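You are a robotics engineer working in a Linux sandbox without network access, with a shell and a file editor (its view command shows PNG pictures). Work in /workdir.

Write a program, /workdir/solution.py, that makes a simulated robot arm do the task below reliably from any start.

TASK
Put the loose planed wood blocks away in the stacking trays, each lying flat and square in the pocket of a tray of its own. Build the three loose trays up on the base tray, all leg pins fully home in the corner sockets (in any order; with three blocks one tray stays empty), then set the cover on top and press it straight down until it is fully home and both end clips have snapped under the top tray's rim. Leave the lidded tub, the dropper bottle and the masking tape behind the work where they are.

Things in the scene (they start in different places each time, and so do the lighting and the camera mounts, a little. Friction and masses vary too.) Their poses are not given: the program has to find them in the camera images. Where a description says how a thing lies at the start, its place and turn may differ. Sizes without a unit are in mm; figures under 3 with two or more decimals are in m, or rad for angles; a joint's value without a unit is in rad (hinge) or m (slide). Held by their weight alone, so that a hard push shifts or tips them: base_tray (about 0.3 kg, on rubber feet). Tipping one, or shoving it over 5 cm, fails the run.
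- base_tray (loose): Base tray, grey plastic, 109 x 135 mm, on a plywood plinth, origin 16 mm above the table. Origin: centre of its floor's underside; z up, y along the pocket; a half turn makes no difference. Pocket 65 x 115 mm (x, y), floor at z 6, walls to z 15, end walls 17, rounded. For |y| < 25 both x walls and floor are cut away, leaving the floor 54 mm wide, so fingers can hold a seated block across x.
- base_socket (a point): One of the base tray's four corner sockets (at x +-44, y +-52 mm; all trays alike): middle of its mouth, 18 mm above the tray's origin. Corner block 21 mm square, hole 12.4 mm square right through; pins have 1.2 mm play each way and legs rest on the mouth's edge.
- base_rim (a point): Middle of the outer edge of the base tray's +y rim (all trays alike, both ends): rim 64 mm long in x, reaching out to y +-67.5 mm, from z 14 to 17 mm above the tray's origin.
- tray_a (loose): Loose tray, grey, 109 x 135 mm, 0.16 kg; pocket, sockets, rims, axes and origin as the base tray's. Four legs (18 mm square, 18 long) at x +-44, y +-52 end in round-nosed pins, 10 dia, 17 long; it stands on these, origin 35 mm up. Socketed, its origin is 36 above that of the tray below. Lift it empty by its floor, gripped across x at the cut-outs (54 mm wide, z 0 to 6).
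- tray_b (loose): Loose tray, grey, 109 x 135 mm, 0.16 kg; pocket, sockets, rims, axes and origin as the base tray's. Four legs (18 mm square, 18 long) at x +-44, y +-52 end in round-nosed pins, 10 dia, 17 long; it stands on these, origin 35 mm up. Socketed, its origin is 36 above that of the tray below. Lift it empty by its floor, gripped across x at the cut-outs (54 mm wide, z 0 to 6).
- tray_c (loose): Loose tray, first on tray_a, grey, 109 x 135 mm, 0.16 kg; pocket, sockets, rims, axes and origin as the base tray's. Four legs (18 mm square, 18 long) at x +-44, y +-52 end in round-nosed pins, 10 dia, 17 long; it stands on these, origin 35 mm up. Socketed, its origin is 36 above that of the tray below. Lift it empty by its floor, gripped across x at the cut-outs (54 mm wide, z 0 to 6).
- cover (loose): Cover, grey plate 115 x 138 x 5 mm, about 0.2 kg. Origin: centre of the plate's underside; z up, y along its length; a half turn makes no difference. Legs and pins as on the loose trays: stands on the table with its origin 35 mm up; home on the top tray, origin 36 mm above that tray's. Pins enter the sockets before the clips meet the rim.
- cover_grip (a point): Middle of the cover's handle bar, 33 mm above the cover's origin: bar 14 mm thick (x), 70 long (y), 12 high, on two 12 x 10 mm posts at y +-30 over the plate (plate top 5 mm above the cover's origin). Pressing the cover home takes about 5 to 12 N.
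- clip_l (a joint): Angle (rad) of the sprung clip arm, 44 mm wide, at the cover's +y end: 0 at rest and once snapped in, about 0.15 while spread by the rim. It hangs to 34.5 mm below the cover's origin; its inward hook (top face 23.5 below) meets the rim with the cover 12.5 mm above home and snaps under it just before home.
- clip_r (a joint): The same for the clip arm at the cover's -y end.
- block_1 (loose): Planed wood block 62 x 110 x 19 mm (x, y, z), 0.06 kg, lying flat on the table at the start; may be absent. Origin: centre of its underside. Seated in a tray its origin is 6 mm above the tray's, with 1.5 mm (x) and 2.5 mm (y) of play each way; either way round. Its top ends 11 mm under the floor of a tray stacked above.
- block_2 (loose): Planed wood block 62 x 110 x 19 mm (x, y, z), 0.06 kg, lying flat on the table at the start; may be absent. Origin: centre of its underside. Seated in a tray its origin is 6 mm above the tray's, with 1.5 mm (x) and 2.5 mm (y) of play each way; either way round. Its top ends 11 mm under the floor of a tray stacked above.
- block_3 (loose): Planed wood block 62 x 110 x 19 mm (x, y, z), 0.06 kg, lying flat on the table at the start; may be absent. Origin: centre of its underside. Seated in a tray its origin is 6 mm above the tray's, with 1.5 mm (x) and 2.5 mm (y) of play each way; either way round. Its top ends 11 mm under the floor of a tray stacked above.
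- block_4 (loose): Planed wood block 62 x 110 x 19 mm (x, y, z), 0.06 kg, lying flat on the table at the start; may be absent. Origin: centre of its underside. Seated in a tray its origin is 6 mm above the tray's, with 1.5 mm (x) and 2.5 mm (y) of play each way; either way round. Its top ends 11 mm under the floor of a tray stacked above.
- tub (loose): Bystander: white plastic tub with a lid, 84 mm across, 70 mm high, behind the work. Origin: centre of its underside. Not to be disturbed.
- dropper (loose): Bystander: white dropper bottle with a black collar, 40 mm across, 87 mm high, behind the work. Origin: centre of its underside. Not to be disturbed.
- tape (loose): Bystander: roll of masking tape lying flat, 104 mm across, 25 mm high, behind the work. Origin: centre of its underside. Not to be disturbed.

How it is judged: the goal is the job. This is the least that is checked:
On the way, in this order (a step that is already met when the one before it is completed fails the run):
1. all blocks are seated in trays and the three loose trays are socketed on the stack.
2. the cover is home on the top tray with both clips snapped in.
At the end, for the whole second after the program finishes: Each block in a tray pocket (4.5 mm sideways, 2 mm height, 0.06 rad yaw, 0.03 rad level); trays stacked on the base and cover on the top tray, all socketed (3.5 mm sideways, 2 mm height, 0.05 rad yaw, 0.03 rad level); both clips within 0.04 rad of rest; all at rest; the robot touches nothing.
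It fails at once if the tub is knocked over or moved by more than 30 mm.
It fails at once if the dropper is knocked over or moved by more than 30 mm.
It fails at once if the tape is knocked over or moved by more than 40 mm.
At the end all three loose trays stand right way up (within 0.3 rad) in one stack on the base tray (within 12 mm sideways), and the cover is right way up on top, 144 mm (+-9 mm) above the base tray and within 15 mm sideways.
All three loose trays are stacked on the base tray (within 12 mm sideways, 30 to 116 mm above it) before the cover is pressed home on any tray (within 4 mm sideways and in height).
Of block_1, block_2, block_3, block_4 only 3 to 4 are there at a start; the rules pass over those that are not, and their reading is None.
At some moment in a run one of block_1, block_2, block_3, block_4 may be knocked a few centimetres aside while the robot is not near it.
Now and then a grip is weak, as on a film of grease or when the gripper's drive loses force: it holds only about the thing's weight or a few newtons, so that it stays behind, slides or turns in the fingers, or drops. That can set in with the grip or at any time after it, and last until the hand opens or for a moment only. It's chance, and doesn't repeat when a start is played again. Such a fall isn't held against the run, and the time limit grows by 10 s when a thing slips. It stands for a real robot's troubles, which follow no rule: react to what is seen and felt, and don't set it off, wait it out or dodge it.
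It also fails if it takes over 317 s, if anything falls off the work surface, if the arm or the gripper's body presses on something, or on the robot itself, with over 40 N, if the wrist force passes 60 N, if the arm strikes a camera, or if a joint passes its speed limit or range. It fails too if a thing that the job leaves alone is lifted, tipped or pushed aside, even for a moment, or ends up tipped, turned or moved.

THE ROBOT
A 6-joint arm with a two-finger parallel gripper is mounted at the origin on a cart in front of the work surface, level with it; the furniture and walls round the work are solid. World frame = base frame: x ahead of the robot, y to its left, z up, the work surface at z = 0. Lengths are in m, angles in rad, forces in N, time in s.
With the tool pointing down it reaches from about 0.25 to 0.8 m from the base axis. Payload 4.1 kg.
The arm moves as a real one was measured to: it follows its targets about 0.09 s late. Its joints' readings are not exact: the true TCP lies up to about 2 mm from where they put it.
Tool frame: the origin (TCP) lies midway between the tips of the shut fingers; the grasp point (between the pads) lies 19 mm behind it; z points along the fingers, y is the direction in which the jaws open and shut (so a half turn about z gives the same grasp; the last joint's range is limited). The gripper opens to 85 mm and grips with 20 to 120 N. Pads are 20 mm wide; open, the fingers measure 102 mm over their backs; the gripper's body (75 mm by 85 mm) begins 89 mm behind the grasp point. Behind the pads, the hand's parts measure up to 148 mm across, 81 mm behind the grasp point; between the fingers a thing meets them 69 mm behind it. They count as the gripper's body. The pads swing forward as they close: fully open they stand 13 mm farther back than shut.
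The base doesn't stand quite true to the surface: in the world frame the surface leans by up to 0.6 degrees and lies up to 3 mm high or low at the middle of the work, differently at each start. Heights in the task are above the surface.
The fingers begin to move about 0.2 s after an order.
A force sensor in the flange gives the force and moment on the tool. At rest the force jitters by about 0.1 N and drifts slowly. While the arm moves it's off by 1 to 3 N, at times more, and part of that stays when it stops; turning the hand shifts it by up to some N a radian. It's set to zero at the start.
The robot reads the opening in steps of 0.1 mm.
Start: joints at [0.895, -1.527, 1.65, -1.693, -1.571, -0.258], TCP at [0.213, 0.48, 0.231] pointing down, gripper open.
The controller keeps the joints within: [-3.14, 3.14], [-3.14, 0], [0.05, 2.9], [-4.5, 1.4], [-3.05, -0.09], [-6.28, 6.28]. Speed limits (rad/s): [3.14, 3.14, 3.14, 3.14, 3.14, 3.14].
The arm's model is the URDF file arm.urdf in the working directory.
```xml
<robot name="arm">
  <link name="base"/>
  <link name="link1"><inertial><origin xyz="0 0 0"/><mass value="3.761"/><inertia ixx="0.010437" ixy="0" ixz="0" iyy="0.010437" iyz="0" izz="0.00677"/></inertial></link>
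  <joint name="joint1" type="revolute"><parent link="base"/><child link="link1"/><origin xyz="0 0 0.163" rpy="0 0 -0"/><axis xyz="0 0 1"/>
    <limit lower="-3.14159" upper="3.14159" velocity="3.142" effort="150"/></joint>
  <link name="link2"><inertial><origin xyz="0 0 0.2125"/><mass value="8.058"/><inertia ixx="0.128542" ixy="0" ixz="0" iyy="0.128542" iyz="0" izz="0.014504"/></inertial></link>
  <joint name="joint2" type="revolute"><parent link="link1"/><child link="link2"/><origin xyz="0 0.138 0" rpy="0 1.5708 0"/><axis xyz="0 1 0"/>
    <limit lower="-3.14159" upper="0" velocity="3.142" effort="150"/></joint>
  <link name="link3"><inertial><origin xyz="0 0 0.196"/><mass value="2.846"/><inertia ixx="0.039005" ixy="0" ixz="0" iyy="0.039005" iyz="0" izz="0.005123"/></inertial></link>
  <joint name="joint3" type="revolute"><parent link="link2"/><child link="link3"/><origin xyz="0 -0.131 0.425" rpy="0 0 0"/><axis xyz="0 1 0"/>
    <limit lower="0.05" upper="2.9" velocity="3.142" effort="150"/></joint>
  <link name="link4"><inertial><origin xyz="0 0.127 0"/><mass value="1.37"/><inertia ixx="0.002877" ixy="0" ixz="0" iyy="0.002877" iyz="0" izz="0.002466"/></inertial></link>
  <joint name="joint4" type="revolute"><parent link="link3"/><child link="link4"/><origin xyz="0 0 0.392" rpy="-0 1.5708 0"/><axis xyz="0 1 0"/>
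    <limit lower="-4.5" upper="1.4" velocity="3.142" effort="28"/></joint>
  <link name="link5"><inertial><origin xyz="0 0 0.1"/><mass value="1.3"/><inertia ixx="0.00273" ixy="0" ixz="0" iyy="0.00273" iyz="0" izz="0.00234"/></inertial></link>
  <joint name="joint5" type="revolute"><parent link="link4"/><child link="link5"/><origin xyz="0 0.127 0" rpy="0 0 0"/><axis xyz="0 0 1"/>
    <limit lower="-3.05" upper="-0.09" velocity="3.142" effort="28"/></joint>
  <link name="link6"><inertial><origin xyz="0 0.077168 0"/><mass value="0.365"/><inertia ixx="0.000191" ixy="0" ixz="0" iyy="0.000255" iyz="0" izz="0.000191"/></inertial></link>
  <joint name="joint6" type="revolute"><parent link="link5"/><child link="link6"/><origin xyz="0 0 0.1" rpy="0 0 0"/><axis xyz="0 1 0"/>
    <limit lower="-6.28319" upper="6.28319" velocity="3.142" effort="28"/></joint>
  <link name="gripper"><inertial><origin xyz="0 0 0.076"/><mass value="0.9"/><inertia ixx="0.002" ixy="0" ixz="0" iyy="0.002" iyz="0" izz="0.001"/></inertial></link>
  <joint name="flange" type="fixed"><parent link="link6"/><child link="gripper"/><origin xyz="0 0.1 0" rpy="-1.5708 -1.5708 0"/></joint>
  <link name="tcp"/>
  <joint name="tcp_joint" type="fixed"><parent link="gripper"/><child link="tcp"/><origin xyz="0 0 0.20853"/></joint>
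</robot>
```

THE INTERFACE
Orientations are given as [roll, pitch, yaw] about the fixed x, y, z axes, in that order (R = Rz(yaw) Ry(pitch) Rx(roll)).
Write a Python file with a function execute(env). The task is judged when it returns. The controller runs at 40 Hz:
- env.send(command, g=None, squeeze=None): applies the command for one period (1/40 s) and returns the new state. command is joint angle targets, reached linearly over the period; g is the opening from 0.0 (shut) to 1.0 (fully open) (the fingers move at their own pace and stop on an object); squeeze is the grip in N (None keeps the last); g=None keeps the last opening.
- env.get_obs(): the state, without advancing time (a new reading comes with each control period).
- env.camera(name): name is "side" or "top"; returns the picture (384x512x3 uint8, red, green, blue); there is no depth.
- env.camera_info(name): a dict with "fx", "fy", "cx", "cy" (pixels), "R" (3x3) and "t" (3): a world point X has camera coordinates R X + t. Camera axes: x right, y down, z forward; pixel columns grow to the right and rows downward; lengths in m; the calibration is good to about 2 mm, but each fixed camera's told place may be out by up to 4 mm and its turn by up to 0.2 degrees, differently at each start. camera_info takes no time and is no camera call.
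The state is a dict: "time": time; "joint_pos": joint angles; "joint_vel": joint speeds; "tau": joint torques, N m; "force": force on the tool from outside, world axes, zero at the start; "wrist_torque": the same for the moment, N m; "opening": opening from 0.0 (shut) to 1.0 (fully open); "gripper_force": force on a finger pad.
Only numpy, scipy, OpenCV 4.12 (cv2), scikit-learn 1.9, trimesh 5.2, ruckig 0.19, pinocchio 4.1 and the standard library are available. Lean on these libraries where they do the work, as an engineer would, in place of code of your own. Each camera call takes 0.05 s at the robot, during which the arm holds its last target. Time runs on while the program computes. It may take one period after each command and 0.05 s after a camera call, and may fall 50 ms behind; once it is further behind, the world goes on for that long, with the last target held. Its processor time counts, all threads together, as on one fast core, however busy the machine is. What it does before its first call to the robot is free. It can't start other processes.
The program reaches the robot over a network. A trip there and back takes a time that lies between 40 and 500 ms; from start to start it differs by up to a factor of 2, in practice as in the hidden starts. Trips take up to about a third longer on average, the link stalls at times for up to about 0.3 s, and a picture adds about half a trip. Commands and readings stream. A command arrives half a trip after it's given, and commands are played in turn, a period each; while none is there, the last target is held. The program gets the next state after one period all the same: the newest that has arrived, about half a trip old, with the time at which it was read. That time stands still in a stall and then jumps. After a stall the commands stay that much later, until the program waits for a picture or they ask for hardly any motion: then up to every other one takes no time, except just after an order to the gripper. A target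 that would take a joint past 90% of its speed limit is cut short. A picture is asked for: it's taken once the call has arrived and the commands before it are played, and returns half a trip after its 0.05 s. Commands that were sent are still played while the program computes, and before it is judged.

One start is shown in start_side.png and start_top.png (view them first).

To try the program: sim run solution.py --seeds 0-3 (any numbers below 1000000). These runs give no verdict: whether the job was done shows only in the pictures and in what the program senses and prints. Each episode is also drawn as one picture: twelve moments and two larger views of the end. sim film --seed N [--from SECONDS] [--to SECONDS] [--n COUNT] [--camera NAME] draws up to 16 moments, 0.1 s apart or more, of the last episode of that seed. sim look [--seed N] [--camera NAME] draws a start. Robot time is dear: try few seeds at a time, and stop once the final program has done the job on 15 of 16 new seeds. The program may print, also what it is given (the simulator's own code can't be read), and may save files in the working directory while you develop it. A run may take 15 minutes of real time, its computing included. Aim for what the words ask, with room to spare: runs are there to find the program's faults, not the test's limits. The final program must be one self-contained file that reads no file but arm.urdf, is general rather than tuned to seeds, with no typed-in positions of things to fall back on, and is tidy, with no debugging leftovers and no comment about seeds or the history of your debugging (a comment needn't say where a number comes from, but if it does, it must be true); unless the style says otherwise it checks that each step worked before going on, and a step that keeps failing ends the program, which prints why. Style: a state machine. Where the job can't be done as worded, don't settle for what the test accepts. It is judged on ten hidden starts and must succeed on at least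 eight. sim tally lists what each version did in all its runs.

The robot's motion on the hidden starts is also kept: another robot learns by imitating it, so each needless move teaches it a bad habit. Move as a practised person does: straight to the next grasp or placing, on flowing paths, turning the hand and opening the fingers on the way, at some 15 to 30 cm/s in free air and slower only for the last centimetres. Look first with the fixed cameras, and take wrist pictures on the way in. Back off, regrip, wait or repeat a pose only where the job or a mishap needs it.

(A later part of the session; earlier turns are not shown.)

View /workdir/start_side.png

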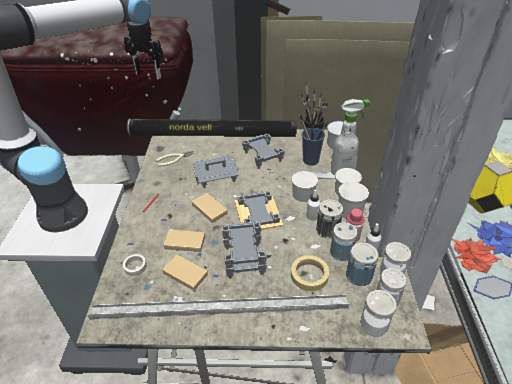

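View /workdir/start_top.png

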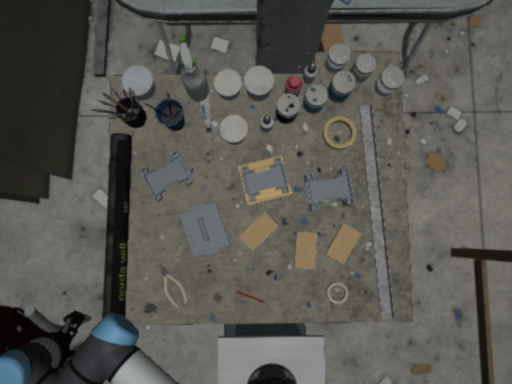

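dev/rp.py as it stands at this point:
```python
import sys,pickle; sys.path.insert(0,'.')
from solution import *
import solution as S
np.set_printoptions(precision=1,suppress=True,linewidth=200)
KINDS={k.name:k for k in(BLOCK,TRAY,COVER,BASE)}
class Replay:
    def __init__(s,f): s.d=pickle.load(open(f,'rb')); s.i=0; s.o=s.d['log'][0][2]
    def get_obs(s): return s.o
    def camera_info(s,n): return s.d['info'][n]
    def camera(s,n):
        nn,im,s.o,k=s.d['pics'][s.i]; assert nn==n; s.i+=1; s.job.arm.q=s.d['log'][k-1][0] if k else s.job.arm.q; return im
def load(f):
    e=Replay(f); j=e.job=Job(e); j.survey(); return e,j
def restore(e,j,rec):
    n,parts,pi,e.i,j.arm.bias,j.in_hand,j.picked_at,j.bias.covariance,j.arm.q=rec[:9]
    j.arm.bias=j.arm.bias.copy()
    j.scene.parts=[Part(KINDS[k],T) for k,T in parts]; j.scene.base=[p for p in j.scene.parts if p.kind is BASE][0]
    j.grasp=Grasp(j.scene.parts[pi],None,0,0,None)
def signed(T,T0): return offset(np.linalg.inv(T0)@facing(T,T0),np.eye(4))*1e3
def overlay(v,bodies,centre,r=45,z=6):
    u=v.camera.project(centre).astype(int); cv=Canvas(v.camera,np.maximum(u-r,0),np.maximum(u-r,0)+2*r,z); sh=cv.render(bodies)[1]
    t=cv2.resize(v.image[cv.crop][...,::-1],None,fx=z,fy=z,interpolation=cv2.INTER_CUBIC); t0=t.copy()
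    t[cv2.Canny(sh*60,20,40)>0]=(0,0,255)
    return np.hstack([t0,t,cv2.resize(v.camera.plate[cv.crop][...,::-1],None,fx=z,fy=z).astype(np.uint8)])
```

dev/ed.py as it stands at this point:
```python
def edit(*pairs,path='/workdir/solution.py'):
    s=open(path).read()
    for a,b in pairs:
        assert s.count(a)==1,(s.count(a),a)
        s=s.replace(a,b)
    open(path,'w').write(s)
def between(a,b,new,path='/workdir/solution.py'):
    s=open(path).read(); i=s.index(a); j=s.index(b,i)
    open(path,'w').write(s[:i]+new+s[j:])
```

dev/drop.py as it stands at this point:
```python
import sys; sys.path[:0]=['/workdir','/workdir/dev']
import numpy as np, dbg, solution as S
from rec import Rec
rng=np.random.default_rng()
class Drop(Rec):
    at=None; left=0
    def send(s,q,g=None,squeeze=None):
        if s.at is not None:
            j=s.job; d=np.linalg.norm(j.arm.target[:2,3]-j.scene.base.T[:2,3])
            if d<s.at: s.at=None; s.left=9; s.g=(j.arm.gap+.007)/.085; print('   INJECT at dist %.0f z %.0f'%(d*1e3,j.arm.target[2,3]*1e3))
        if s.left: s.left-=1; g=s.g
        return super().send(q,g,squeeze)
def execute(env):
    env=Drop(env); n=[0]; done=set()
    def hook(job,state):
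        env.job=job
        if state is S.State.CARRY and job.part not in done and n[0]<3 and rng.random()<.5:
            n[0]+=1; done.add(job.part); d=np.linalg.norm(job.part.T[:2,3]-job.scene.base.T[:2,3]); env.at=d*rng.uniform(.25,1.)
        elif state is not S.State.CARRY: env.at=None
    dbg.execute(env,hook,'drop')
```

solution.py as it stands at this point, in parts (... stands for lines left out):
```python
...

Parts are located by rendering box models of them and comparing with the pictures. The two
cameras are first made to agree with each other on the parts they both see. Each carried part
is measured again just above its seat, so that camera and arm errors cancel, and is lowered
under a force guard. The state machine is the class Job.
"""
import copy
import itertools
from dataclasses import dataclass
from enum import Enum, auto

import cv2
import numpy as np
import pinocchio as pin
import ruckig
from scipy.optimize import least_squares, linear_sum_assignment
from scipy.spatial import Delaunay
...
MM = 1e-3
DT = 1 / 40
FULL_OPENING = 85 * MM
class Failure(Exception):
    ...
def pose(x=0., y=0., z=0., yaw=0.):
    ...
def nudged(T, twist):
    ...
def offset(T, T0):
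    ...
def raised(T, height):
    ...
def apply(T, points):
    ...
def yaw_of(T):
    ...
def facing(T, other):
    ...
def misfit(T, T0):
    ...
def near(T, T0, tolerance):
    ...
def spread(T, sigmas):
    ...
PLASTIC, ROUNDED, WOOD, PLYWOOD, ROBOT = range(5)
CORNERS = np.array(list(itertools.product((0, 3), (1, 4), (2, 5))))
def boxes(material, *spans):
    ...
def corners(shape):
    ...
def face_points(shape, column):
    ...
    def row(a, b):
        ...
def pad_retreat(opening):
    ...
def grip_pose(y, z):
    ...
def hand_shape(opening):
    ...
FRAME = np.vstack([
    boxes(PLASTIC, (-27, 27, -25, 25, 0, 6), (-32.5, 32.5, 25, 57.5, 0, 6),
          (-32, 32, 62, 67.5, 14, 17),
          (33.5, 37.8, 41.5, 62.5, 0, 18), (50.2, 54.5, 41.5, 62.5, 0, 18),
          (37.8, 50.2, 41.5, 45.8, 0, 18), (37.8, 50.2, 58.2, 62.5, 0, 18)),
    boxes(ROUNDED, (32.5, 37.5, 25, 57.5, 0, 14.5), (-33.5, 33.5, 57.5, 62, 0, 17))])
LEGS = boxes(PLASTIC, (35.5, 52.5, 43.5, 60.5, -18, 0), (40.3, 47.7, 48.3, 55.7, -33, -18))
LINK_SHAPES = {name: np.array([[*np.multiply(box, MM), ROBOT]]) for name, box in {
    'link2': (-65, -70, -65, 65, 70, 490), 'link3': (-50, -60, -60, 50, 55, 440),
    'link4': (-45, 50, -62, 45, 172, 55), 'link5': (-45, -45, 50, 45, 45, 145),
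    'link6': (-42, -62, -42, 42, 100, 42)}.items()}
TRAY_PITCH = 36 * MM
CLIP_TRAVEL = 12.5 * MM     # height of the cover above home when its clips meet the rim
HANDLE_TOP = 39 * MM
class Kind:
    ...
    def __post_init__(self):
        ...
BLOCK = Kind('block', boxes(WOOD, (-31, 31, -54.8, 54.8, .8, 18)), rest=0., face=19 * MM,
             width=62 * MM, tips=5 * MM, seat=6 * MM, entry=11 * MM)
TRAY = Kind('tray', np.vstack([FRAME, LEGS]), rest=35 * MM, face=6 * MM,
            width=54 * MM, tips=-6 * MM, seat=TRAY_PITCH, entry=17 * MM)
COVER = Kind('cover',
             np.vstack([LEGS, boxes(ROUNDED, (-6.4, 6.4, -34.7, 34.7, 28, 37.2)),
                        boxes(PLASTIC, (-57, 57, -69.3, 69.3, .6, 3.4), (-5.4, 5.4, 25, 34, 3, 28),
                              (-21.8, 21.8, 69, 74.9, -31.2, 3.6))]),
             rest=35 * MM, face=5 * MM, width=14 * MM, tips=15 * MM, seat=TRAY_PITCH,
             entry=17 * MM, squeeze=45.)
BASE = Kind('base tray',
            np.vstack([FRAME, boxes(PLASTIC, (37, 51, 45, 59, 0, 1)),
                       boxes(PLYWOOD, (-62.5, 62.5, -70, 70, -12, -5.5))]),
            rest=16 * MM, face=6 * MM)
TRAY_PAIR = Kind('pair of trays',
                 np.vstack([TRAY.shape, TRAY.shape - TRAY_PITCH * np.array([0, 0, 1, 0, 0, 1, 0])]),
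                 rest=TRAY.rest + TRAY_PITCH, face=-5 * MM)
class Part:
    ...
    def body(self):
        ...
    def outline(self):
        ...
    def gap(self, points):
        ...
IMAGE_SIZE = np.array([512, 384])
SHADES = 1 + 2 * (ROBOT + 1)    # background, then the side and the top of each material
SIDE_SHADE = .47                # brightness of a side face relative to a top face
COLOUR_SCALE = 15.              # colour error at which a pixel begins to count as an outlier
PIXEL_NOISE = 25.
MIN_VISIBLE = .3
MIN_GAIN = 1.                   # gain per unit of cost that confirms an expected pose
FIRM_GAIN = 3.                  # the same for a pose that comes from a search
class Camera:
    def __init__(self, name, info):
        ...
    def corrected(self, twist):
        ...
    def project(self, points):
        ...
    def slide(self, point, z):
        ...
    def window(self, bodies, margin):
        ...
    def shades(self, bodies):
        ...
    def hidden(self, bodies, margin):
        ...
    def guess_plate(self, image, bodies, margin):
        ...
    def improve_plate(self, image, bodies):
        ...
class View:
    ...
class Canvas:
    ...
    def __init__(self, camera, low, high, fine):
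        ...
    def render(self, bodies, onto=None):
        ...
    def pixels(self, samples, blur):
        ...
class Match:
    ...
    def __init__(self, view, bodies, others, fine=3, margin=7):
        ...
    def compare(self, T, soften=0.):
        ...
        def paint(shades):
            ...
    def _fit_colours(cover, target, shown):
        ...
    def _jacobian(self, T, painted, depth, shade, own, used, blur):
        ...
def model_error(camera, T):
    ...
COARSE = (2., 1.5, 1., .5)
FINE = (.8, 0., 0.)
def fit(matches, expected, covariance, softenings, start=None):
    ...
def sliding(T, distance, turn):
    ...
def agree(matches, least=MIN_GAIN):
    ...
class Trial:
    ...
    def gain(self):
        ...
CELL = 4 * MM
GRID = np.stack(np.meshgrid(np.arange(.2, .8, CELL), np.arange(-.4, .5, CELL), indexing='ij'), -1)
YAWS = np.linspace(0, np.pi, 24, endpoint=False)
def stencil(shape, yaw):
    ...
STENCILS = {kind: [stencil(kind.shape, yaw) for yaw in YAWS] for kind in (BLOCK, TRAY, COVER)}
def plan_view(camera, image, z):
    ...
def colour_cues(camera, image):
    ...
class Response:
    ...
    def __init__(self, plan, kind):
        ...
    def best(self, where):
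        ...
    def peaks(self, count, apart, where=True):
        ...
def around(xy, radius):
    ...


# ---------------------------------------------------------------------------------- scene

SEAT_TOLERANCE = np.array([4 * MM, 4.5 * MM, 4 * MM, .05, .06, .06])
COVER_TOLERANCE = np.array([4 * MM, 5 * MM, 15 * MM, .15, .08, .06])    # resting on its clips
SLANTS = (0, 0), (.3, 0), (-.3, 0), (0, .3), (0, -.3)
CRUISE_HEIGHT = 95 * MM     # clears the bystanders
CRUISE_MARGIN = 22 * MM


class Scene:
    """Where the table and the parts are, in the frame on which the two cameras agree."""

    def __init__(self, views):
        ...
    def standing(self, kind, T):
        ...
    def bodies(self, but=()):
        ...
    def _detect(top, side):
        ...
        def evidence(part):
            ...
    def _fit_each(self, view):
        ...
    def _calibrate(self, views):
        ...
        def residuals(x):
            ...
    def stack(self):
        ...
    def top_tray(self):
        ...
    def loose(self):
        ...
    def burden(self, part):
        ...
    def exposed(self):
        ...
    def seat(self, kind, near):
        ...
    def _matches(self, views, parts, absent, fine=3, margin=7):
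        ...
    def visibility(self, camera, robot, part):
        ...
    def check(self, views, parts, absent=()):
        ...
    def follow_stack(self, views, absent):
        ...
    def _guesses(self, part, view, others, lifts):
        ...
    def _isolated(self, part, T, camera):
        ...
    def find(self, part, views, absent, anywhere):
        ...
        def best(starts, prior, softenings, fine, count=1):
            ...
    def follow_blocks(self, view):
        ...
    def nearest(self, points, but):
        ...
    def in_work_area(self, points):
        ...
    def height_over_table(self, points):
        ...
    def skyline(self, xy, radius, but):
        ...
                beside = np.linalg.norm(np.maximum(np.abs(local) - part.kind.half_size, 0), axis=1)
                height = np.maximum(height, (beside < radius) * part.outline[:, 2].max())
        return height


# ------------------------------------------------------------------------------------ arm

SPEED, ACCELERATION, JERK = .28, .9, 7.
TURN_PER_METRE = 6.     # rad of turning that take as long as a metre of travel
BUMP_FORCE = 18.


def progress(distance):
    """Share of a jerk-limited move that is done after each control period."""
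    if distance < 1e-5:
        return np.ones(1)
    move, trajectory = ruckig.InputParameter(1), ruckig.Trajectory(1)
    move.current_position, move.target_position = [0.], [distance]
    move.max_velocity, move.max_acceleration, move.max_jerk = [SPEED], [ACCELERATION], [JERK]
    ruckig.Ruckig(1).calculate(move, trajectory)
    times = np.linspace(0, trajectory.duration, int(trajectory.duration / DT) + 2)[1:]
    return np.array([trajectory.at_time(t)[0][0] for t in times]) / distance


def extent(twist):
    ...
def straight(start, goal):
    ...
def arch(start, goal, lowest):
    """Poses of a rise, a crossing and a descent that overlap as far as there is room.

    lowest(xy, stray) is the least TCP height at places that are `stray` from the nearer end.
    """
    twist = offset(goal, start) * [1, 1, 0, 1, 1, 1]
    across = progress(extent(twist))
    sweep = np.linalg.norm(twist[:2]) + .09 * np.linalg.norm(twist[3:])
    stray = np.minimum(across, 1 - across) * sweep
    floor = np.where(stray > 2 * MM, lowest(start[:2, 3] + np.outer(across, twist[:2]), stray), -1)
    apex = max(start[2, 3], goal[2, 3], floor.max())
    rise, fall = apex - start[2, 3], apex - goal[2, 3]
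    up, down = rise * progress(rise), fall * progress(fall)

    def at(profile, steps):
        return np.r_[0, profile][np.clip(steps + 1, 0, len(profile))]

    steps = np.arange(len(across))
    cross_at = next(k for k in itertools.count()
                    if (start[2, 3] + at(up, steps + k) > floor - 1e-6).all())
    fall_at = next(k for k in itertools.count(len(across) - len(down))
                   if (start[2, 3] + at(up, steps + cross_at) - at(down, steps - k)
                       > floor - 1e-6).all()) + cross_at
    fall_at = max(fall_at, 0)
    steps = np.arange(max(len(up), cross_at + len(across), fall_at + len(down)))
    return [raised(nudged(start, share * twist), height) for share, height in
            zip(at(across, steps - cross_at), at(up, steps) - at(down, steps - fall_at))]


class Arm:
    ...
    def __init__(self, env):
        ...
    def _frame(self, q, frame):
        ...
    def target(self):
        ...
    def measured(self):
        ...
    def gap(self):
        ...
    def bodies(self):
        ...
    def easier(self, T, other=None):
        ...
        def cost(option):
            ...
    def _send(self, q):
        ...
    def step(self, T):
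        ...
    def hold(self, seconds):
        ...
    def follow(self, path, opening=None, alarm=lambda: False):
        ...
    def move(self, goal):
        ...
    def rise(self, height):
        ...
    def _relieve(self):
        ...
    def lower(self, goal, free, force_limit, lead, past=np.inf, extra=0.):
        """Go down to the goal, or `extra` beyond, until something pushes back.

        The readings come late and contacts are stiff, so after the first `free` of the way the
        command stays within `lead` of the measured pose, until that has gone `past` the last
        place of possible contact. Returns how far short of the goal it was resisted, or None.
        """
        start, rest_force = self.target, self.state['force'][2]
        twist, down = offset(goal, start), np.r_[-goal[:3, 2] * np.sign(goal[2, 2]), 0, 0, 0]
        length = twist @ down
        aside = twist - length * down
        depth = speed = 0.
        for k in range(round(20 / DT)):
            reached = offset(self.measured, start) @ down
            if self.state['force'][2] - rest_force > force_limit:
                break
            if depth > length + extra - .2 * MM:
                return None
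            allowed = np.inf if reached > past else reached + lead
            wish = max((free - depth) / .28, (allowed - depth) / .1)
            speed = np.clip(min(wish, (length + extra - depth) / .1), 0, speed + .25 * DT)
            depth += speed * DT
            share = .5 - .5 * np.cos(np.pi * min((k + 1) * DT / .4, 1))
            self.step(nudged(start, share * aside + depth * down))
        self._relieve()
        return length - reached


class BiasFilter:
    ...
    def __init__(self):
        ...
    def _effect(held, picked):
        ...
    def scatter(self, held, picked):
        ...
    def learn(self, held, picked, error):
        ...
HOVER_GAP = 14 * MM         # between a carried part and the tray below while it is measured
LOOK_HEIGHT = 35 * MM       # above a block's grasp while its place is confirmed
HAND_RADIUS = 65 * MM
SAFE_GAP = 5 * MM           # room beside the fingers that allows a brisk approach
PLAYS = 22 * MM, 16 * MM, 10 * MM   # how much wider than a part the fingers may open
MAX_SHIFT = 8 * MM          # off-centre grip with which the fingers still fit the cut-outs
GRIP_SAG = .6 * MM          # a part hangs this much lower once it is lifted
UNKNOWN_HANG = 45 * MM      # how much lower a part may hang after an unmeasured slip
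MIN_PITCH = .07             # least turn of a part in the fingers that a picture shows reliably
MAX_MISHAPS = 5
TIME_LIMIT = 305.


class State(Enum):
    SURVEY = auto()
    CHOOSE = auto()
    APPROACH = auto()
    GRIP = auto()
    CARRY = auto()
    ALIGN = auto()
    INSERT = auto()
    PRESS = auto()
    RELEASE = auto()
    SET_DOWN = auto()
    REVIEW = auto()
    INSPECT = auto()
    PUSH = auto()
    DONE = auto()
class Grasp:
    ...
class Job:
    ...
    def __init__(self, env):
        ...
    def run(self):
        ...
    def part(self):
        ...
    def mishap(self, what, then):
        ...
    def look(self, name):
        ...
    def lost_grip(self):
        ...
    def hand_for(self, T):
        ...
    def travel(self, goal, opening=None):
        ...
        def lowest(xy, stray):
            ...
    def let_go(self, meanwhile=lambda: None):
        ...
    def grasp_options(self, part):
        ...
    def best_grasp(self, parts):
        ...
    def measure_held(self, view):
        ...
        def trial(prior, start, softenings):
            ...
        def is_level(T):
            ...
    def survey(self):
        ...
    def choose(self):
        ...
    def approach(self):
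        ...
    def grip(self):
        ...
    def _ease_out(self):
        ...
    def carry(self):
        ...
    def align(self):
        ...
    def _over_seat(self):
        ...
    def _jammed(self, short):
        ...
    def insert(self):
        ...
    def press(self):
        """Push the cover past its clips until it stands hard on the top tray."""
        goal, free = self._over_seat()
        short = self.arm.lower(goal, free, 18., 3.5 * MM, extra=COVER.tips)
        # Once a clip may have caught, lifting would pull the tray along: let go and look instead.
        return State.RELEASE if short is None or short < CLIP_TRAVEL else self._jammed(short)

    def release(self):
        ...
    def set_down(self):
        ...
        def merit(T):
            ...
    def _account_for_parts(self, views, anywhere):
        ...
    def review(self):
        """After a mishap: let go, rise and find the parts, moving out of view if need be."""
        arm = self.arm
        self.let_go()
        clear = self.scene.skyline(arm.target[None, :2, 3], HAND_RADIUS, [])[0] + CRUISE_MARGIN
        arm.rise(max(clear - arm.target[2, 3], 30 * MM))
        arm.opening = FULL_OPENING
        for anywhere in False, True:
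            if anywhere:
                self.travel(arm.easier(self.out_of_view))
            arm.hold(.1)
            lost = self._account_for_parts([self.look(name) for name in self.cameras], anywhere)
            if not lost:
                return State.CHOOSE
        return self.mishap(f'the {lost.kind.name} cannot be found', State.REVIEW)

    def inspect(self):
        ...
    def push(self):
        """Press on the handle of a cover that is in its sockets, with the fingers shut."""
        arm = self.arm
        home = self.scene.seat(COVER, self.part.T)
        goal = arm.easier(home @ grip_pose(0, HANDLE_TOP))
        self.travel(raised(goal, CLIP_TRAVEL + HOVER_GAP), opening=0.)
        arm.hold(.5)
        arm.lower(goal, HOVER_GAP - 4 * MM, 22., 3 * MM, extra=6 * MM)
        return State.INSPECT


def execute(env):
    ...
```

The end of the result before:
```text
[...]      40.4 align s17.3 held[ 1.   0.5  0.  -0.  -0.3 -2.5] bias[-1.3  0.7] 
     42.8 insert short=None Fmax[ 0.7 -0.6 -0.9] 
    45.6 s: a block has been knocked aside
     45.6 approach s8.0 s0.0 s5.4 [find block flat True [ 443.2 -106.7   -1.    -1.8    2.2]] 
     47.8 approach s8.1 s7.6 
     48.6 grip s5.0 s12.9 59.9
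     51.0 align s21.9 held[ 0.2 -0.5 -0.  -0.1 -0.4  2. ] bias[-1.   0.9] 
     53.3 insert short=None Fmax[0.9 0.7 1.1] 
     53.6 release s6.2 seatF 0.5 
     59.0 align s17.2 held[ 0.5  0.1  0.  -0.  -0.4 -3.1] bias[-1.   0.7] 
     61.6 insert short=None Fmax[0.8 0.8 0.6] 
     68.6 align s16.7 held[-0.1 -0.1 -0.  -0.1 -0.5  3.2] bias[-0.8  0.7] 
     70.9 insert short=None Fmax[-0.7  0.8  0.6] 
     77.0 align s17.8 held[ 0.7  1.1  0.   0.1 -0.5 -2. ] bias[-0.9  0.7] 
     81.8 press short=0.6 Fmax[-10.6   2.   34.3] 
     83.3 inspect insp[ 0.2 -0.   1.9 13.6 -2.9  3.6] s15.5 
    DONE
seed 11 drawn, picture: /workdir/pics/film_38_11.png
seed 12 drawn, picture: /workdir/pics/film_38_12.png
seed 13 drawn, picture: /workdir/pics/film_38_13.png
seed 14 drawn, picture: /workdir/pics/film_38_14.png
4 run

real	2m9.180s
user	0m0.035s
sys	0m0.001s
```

```bash
cd /workdir; cat > dev/t17.py <<'E'
from rp import *
im=np.full((1150,1900,3),255,np.uint8)
def plot(x,y,ox,oy,sx,sy,c): cv2.polylines(im,[np.int32(np.c_[ox+np.array(x)*sx,oy-np.array(y)*sy])],False,c,1,cv2.LINE_AA)
for n,f in enumerate(('194855','194856','194861','194848')):
    e=Replay(f'data/run_{f}.pkl'); a=Arm(e); L=e.d['log']; P=[]
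    for q,g,o in L: a.state=o; P.append(a.measured[:3,3])
    P=np.array(P); t=np.array([l[2]['time'] for l in L]); F=np.array([l[2]['force'] for l in L])
    st=e.d['extra']['states']; i=[s[0] for s in st].index('press'); s=slice(st[i][1],st[i+1][1])
    plot((P[s,2][0]-P[s,2])*1e3,F[s,2]-F[s,2][0],20+n*470,1130,13,9,(0,0,0))
    if n==2:
        t,k=np.unique(t,return_index=True); P=P[k]; v=np.linalg.norm(P[2:]-P[:-2],axis=1)/(t[2:]-t[:-2])
        plot(t[1:-1],v,10,380,55,900,(255,0,0)); plot(t,P[:,2],10,380,55,1400,(0,0,255)); plot([0,34],[.3,.3],10,380,55,900,(0,180,0))
        plot(-P[:,1],P[:,2],800,780,1500,1500,(0,0,0))
cv2.imwrite('/tmp/a.png',im)
E
python dev/t17.py
```

View /tmp/a.png

View /workdir/pics/film_38_13.png

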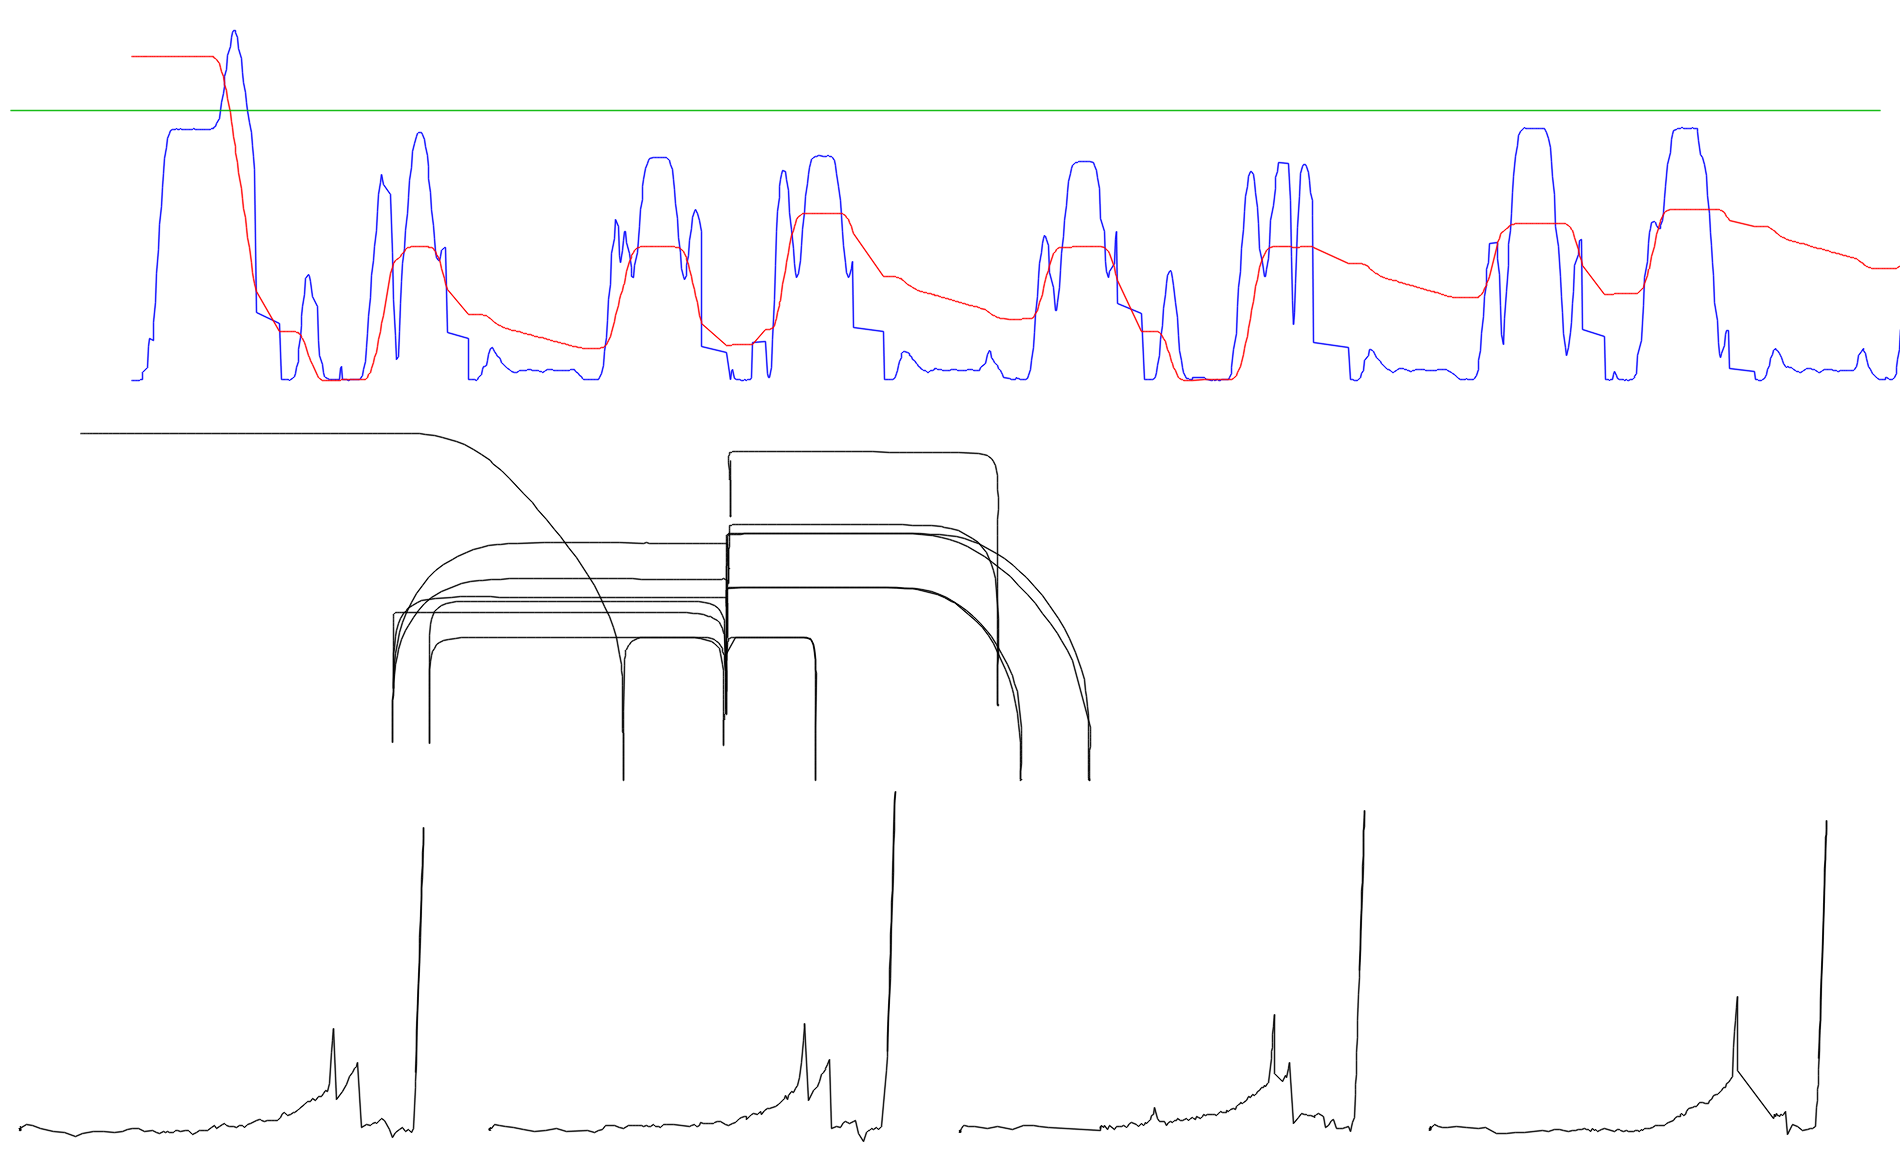

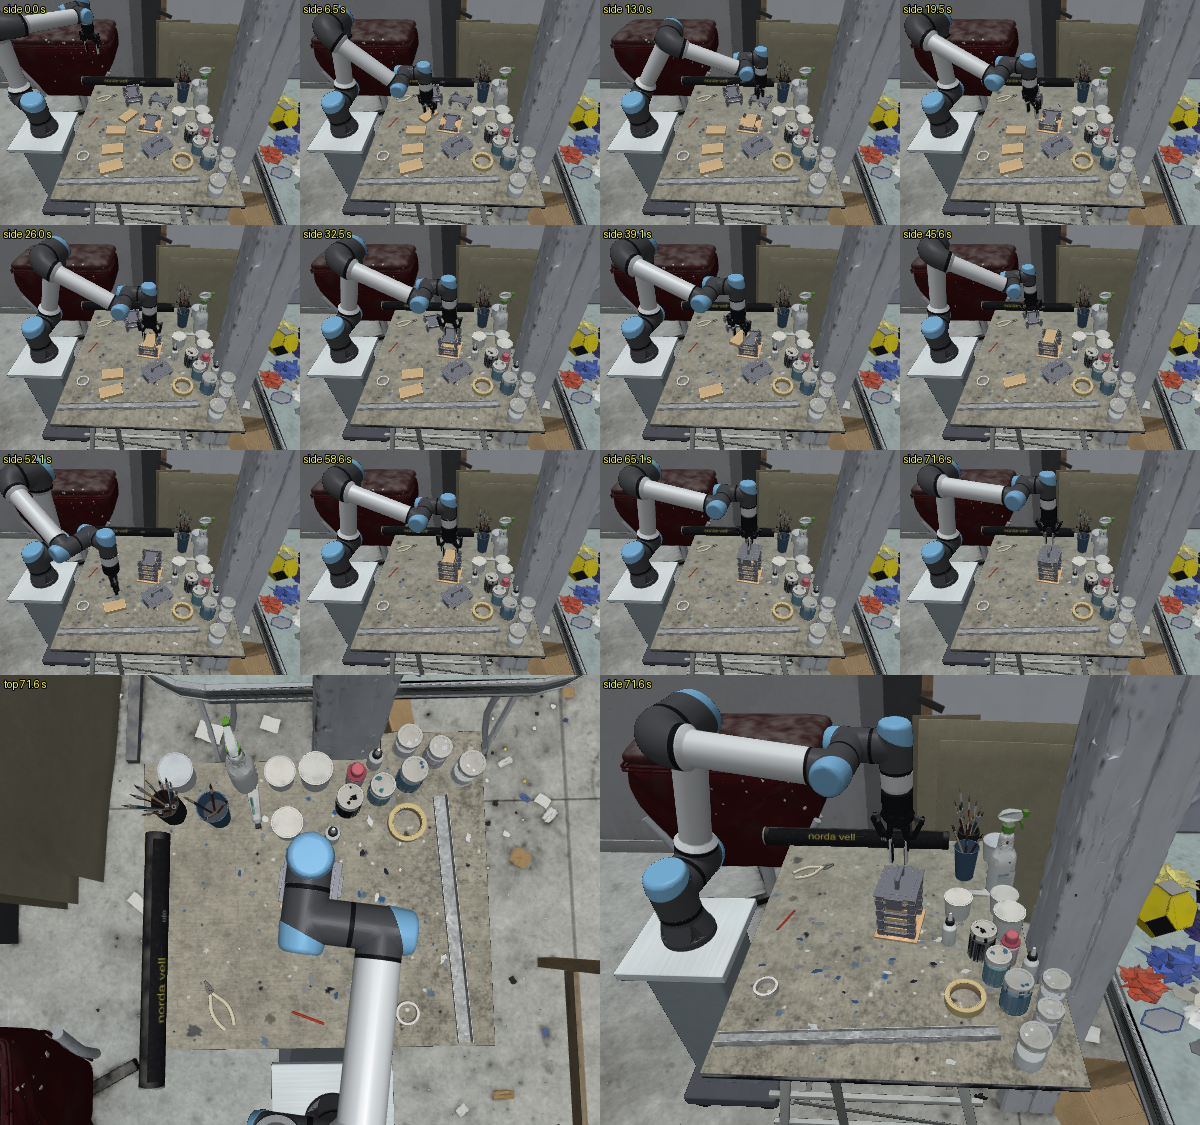

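```bash
cd /workdir; python - <<'E'
import sys; sys.path.insert(0,'dev')
from ed import *
edit(("SPEED, ACCELERATION, JERK = .28, .9, 7.\n","SPEED, ACCELERATION, JERK = .27, .9, 7.\nCLIMB_SPEED = .2\nARCH_CROWN = 22 * MM    # extra height that lets a path round its corners\n"),
("def progress(distance):","def progress(distance, speed=SPEED):"),("= [SPEED], [ACC","= [speed], [ACC"),
("floor.max())\n","floor.max() + min(ARCH_CROWN, sweep / 5))\n"),
("rise * progress(rise), fall * progress(fall)","rise * progress(rise, CLIMB_SPEED), fall * progress(fall, CLIMB_SPEED)"),
("CRUISE_MARGIN = 22 * MM","CRUISE_MARGIN = 13 * MM"),
("CRUISE_HEIGHT = 95 * MM     # clears the bystanders","CRUISE_HEIGHT = 90 * MM     # clears the bystanders"),
("""        depth = speed = 0.
        for k in range(round(20 / DT)):
            reached = offset(self.measured, start) @ down
            if self.state['force'][2] - rest_force > force_limit:
                break
""","""        depth = speed = 0.
        recent = deque([-np.inf], maxlen=round(1.5 / DT))
        for k in itertools.count():
            reached = offset(self.measured, start) @ down
            recent.append(reached)
            if self.state['force'][2] - rest_force > force_limit or reached - recent[0] < .2 * MM:
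                break
"""),
("import itertools\n","import itertools\nfrom collections import deque\n"),
("free, 18., 3.5 * MM, extra","free, PRESS_FORCE, 3.5 * MM, extra"),("22., 3 * MM, extra=6","PRESS_FORCE, 3.5 * MM, extra=6"),
("MAX_MISHAPS = 5","PRESS_FORCE = 22.           # well above what the clips take\nMAX_MISHAPS = 5"),
("        clear = self.scene.skyline(arm.target[None, :2, 3], HAND_RADIUS, [])[0] + CRUISE_MARGIN\n","        clear = self.scene.skyline(arm.target[None, :2, 3], HAND_RADIUS, [])[0] + 20 * MM\n"),
)
E
cat > dev/fault.py <<'E'
import sys; sys.path[:0]=['/workdir','/workdir/dev']
import numpy as np, dbg, solution as S
def execute(env):
    done=set()
    def once(k):
        r=k not in done; done.add(k); return r
    def hook(job,state):
        n=len(job.scene.stack()) if job.scene else 0
        # believe the first block hangs 6 mm higher than it does (as after an unnoticed sink)
        if state is S.State.ALIGN and n==1 and once('sink'):
            print('   INJECT sink'); job.in_hand=np.linalg.inv(job.arm.target)@S.raised(job.arm.target@job.in_hand,.006)
        # tray measured 6 mm off, twice -> set down
        if state is S.State.INSERT and n==2 and (once('a') or once('b')):
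            print('   INJECT offset'); job.in_hand=job.in_hand@S.pose(y=.006)
        # off-centre block grip -> park and regrip
        if state is S.State.APPROACH and n==3 and once('off'):
            print('   INJECT off-centre'); job.grasp.T[1,3]=.022; job.to_stack=False
        if state is S.State.PRESS and once('press'): S.PRESS_FORCE=4.5; print('   INJECT weak press')
        if state is S.State.RELEASE: S.PRESS_FORCE=22.
    dbg.execute(env,hook,'fault')
E
time sim run dev/fault.py --seeds 15-16
```

```text
seed 15: stopped at 22.79 s: the force at the wrist passed 60 N (22.79 s, 1.7 s of it while the program computed)
  peaks (forces smoothed over 0.04 s; joint_speed as a share of its limit): {'wrist_N': 61.3, 'joint_speed': 0.41}
  printed:
      0.7 survey ts8.0 ts14.8 ts20.1 ts14.5 ts9.7 ts7.6 ts5.8 
    -- block [455.6 126.3  -0.1] gap 65 
       INJECT sink
      8.0 align s19.6 s25.3 held[-0.8  0.1 -6.8 -0.   0.3 -0.2] bias[0. 0.] 
    file /workdir/data/fault_196647.pkl
     10.8 insert short=None Fmax[0.6 0.5 0.8] 
    -- tray [663.7 264.5  72. ] gap 21 
     15.8 align s11.6 held[ 0.9  0.7 -0.  -0.  -0.5 -0.1] bias[0. 0.] 
       INJECT offset
    18.1 s: the tray caught on the tray below
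     18.1 insert short=15.8 Fmax[-3.6  4.2 21.1] 
     18.6 align s12.6 held[ 0.2 -5.7  0.   0.  -0.4 -0.6] bias[0. 0.] 
       INJECT offset
    20.8 s: the tray caught on the tray below
     20.8 insert short=15.8 Fmax[ 3.4  4.5 24.6] 
seed 16: ran (98.77 s, 4.37 s of it while the program computed)
  peaks (forces smoothed over 0.04 s; joint_speed as a share of its limit): {'wrist_N': 31.02, 'joint_speed': 0.58}
  printed:
      0.7 survey ts5.6 ts13.7 ts12.1 ts16.8 ts6.9 ts3.5 ts5.2 
    -- block [465.3  77.3  -0. ] gap 5 
       INJECT sink
      8.5 align s33.5 held[-1.9  6.  -0.  -0.  -0.1 -2.4] bias[0. 0.] 
    file /workdir/data/fault_196658.pkl
    10.4 s: the block caught on the tray below
     10.4 insert short=15.1 Fmax[-1.3 -3.   9.5] 
     10.9 align s8.0 held[-0.3 -0.5  0.  -0.5  0.1  0.5] bias[0. 0.] 
     12.9 insert short=None Fmax[-0.8 -0.7 -0.7] 
     13.2 release s9.9 s5.8 seatF 7.6 
    -- tray [ 645.6 -141.1   35.5] gap 87 
    16.8 s: the tray slipped out of the fingers
     18.4 review ts3.5 s6.2 [find tray flat True [ 645.3 -142.2   35.5   -1.1    1.4]] ts3.5 ts3.1 s10.3 ts8.6 t8.1 ts2.9 
    -- tray [ 645.3 -142.2   35.5] gap 88 
     20.1 approach  
     20.8 grip t1.3 t4.7 t17.6 51.7
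     23.0 align s10.7 held[ 1.   0.2 -0.  -0.  -0.2 -2.2] bias[0. 0.] 
       INJECT offset
    25.2 s: the tray caught on the tray below
     25.2 insert short=15.3 Fmax[-5.   4.3 26.6] 
     25.7 align s11.5 held[-0.1 -5.5 -0.  -0.  -0.4  0. ] bias[0. 0.] 
       INJECT offset
    28.1 s: the tray caught on the tray below
     28.1 insert short=15.5 Fmax[-6.6  2.  27.1] 
     32.7 set_down short=None Fmax[ 1.3  1.3 -1.6] 
     34.5 review t9.5 s6.6 [find tray flat True [ 651.  -145.8   35.5   -1.1    1.4]] t9.5 t18.2 ts10.8 ts9.8 t8.0 t1.3 
    -- tray [ 651.  -145.8   35.5] gap 93 
     35.7 approach  
     36.4 grip t1.3 t4.7 t17.8 51.7
     38.8 align s11.0 held[ 0.7  0.3 -0.  -0.  -0.1  0.5] bias[0. 0.] 
     41.0 insert short=None Fmax[-0.8  0.6  0.8] 
     41.3 release s10.2 s5.9 seatF 0.4 
    -- block [466.5 -66.7   0.2] gap 45 
       INJECT off-centre
     49.7 set_down short=None Fmax[-1.6  1.1  1. ] 
     51.4 review t6.7 s27.5 [find block flat True [ 645.2 -141.7    0.6   -1.1    1.4]] t6.8 t7.8 s11.8 t8.2 t1.3 
    -- block [ 645.2 -141.7    0.6] gap 86 
     56.2 align s23.7 held[ 0.   1.2  0.   0.1 -0.3  0.8] bias[ 0.6 -0.3] 
     58.2 insert short=None Fmax[ 1.  -0.6  0.7] 
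    -- tray [421.4 197.4  70.7] gap 21 
     63.2 align s8.7 held[-0.3  0.6 -0.   0.1 -0.1  0.2] bias[0.8 0.4] 
     65.6 insert short=None Fmax[ 0.6  1.  -0.7] 
    -- block [ 410.6 -200.8    0.3] gap 175 
     72.4 align s26.3 held[-0.4  0.6  0.   0.1 -0.3 -1.4] bias[1. 0.] 
     74.5 insert short=None Fmax[-0.6  0.8  0.6] 
    -- tray [422.3 196.7  34.7] gap 106 
     79.7 align s8.4 held[-0.1  0.2 -0.   0.1 -0.   2. ] bias[1.  0.3] 
     81.9 insert short=None Fmax[0.7 0.7 0.8] 
    -- cover [605.2 284.4  34.8] gap 66 
     87.1 align s8.5 held[-0.3  0.4  0.   0.1  0.   1. ] bias[1.  0.2] 
       INJECT weak press
     90.0 press short=7.2 Fmax[ 1.1 -1.   7.2] 
    91.6 s: the cover is not home
     91.6 inspect insp[ 0.4  0.1  4.4 60.2  1.2  0.6] s6.8 
     96.1 push short=1.8 Fmax[-8.6  0.9 30.3] 
     97.2 inspect insp[ 1.1  0.2  1.7  6.1 -0.8 -0.8] s7.8 
    DONE
seed 15 drawn, picture: /workdir/pics/film_40_15.png
seed 16 drawn, picture: /workdir/pics/film_40_16.png
2 run

real	4m2.884s
user	0m0.027s
sys	0m0.015s
```

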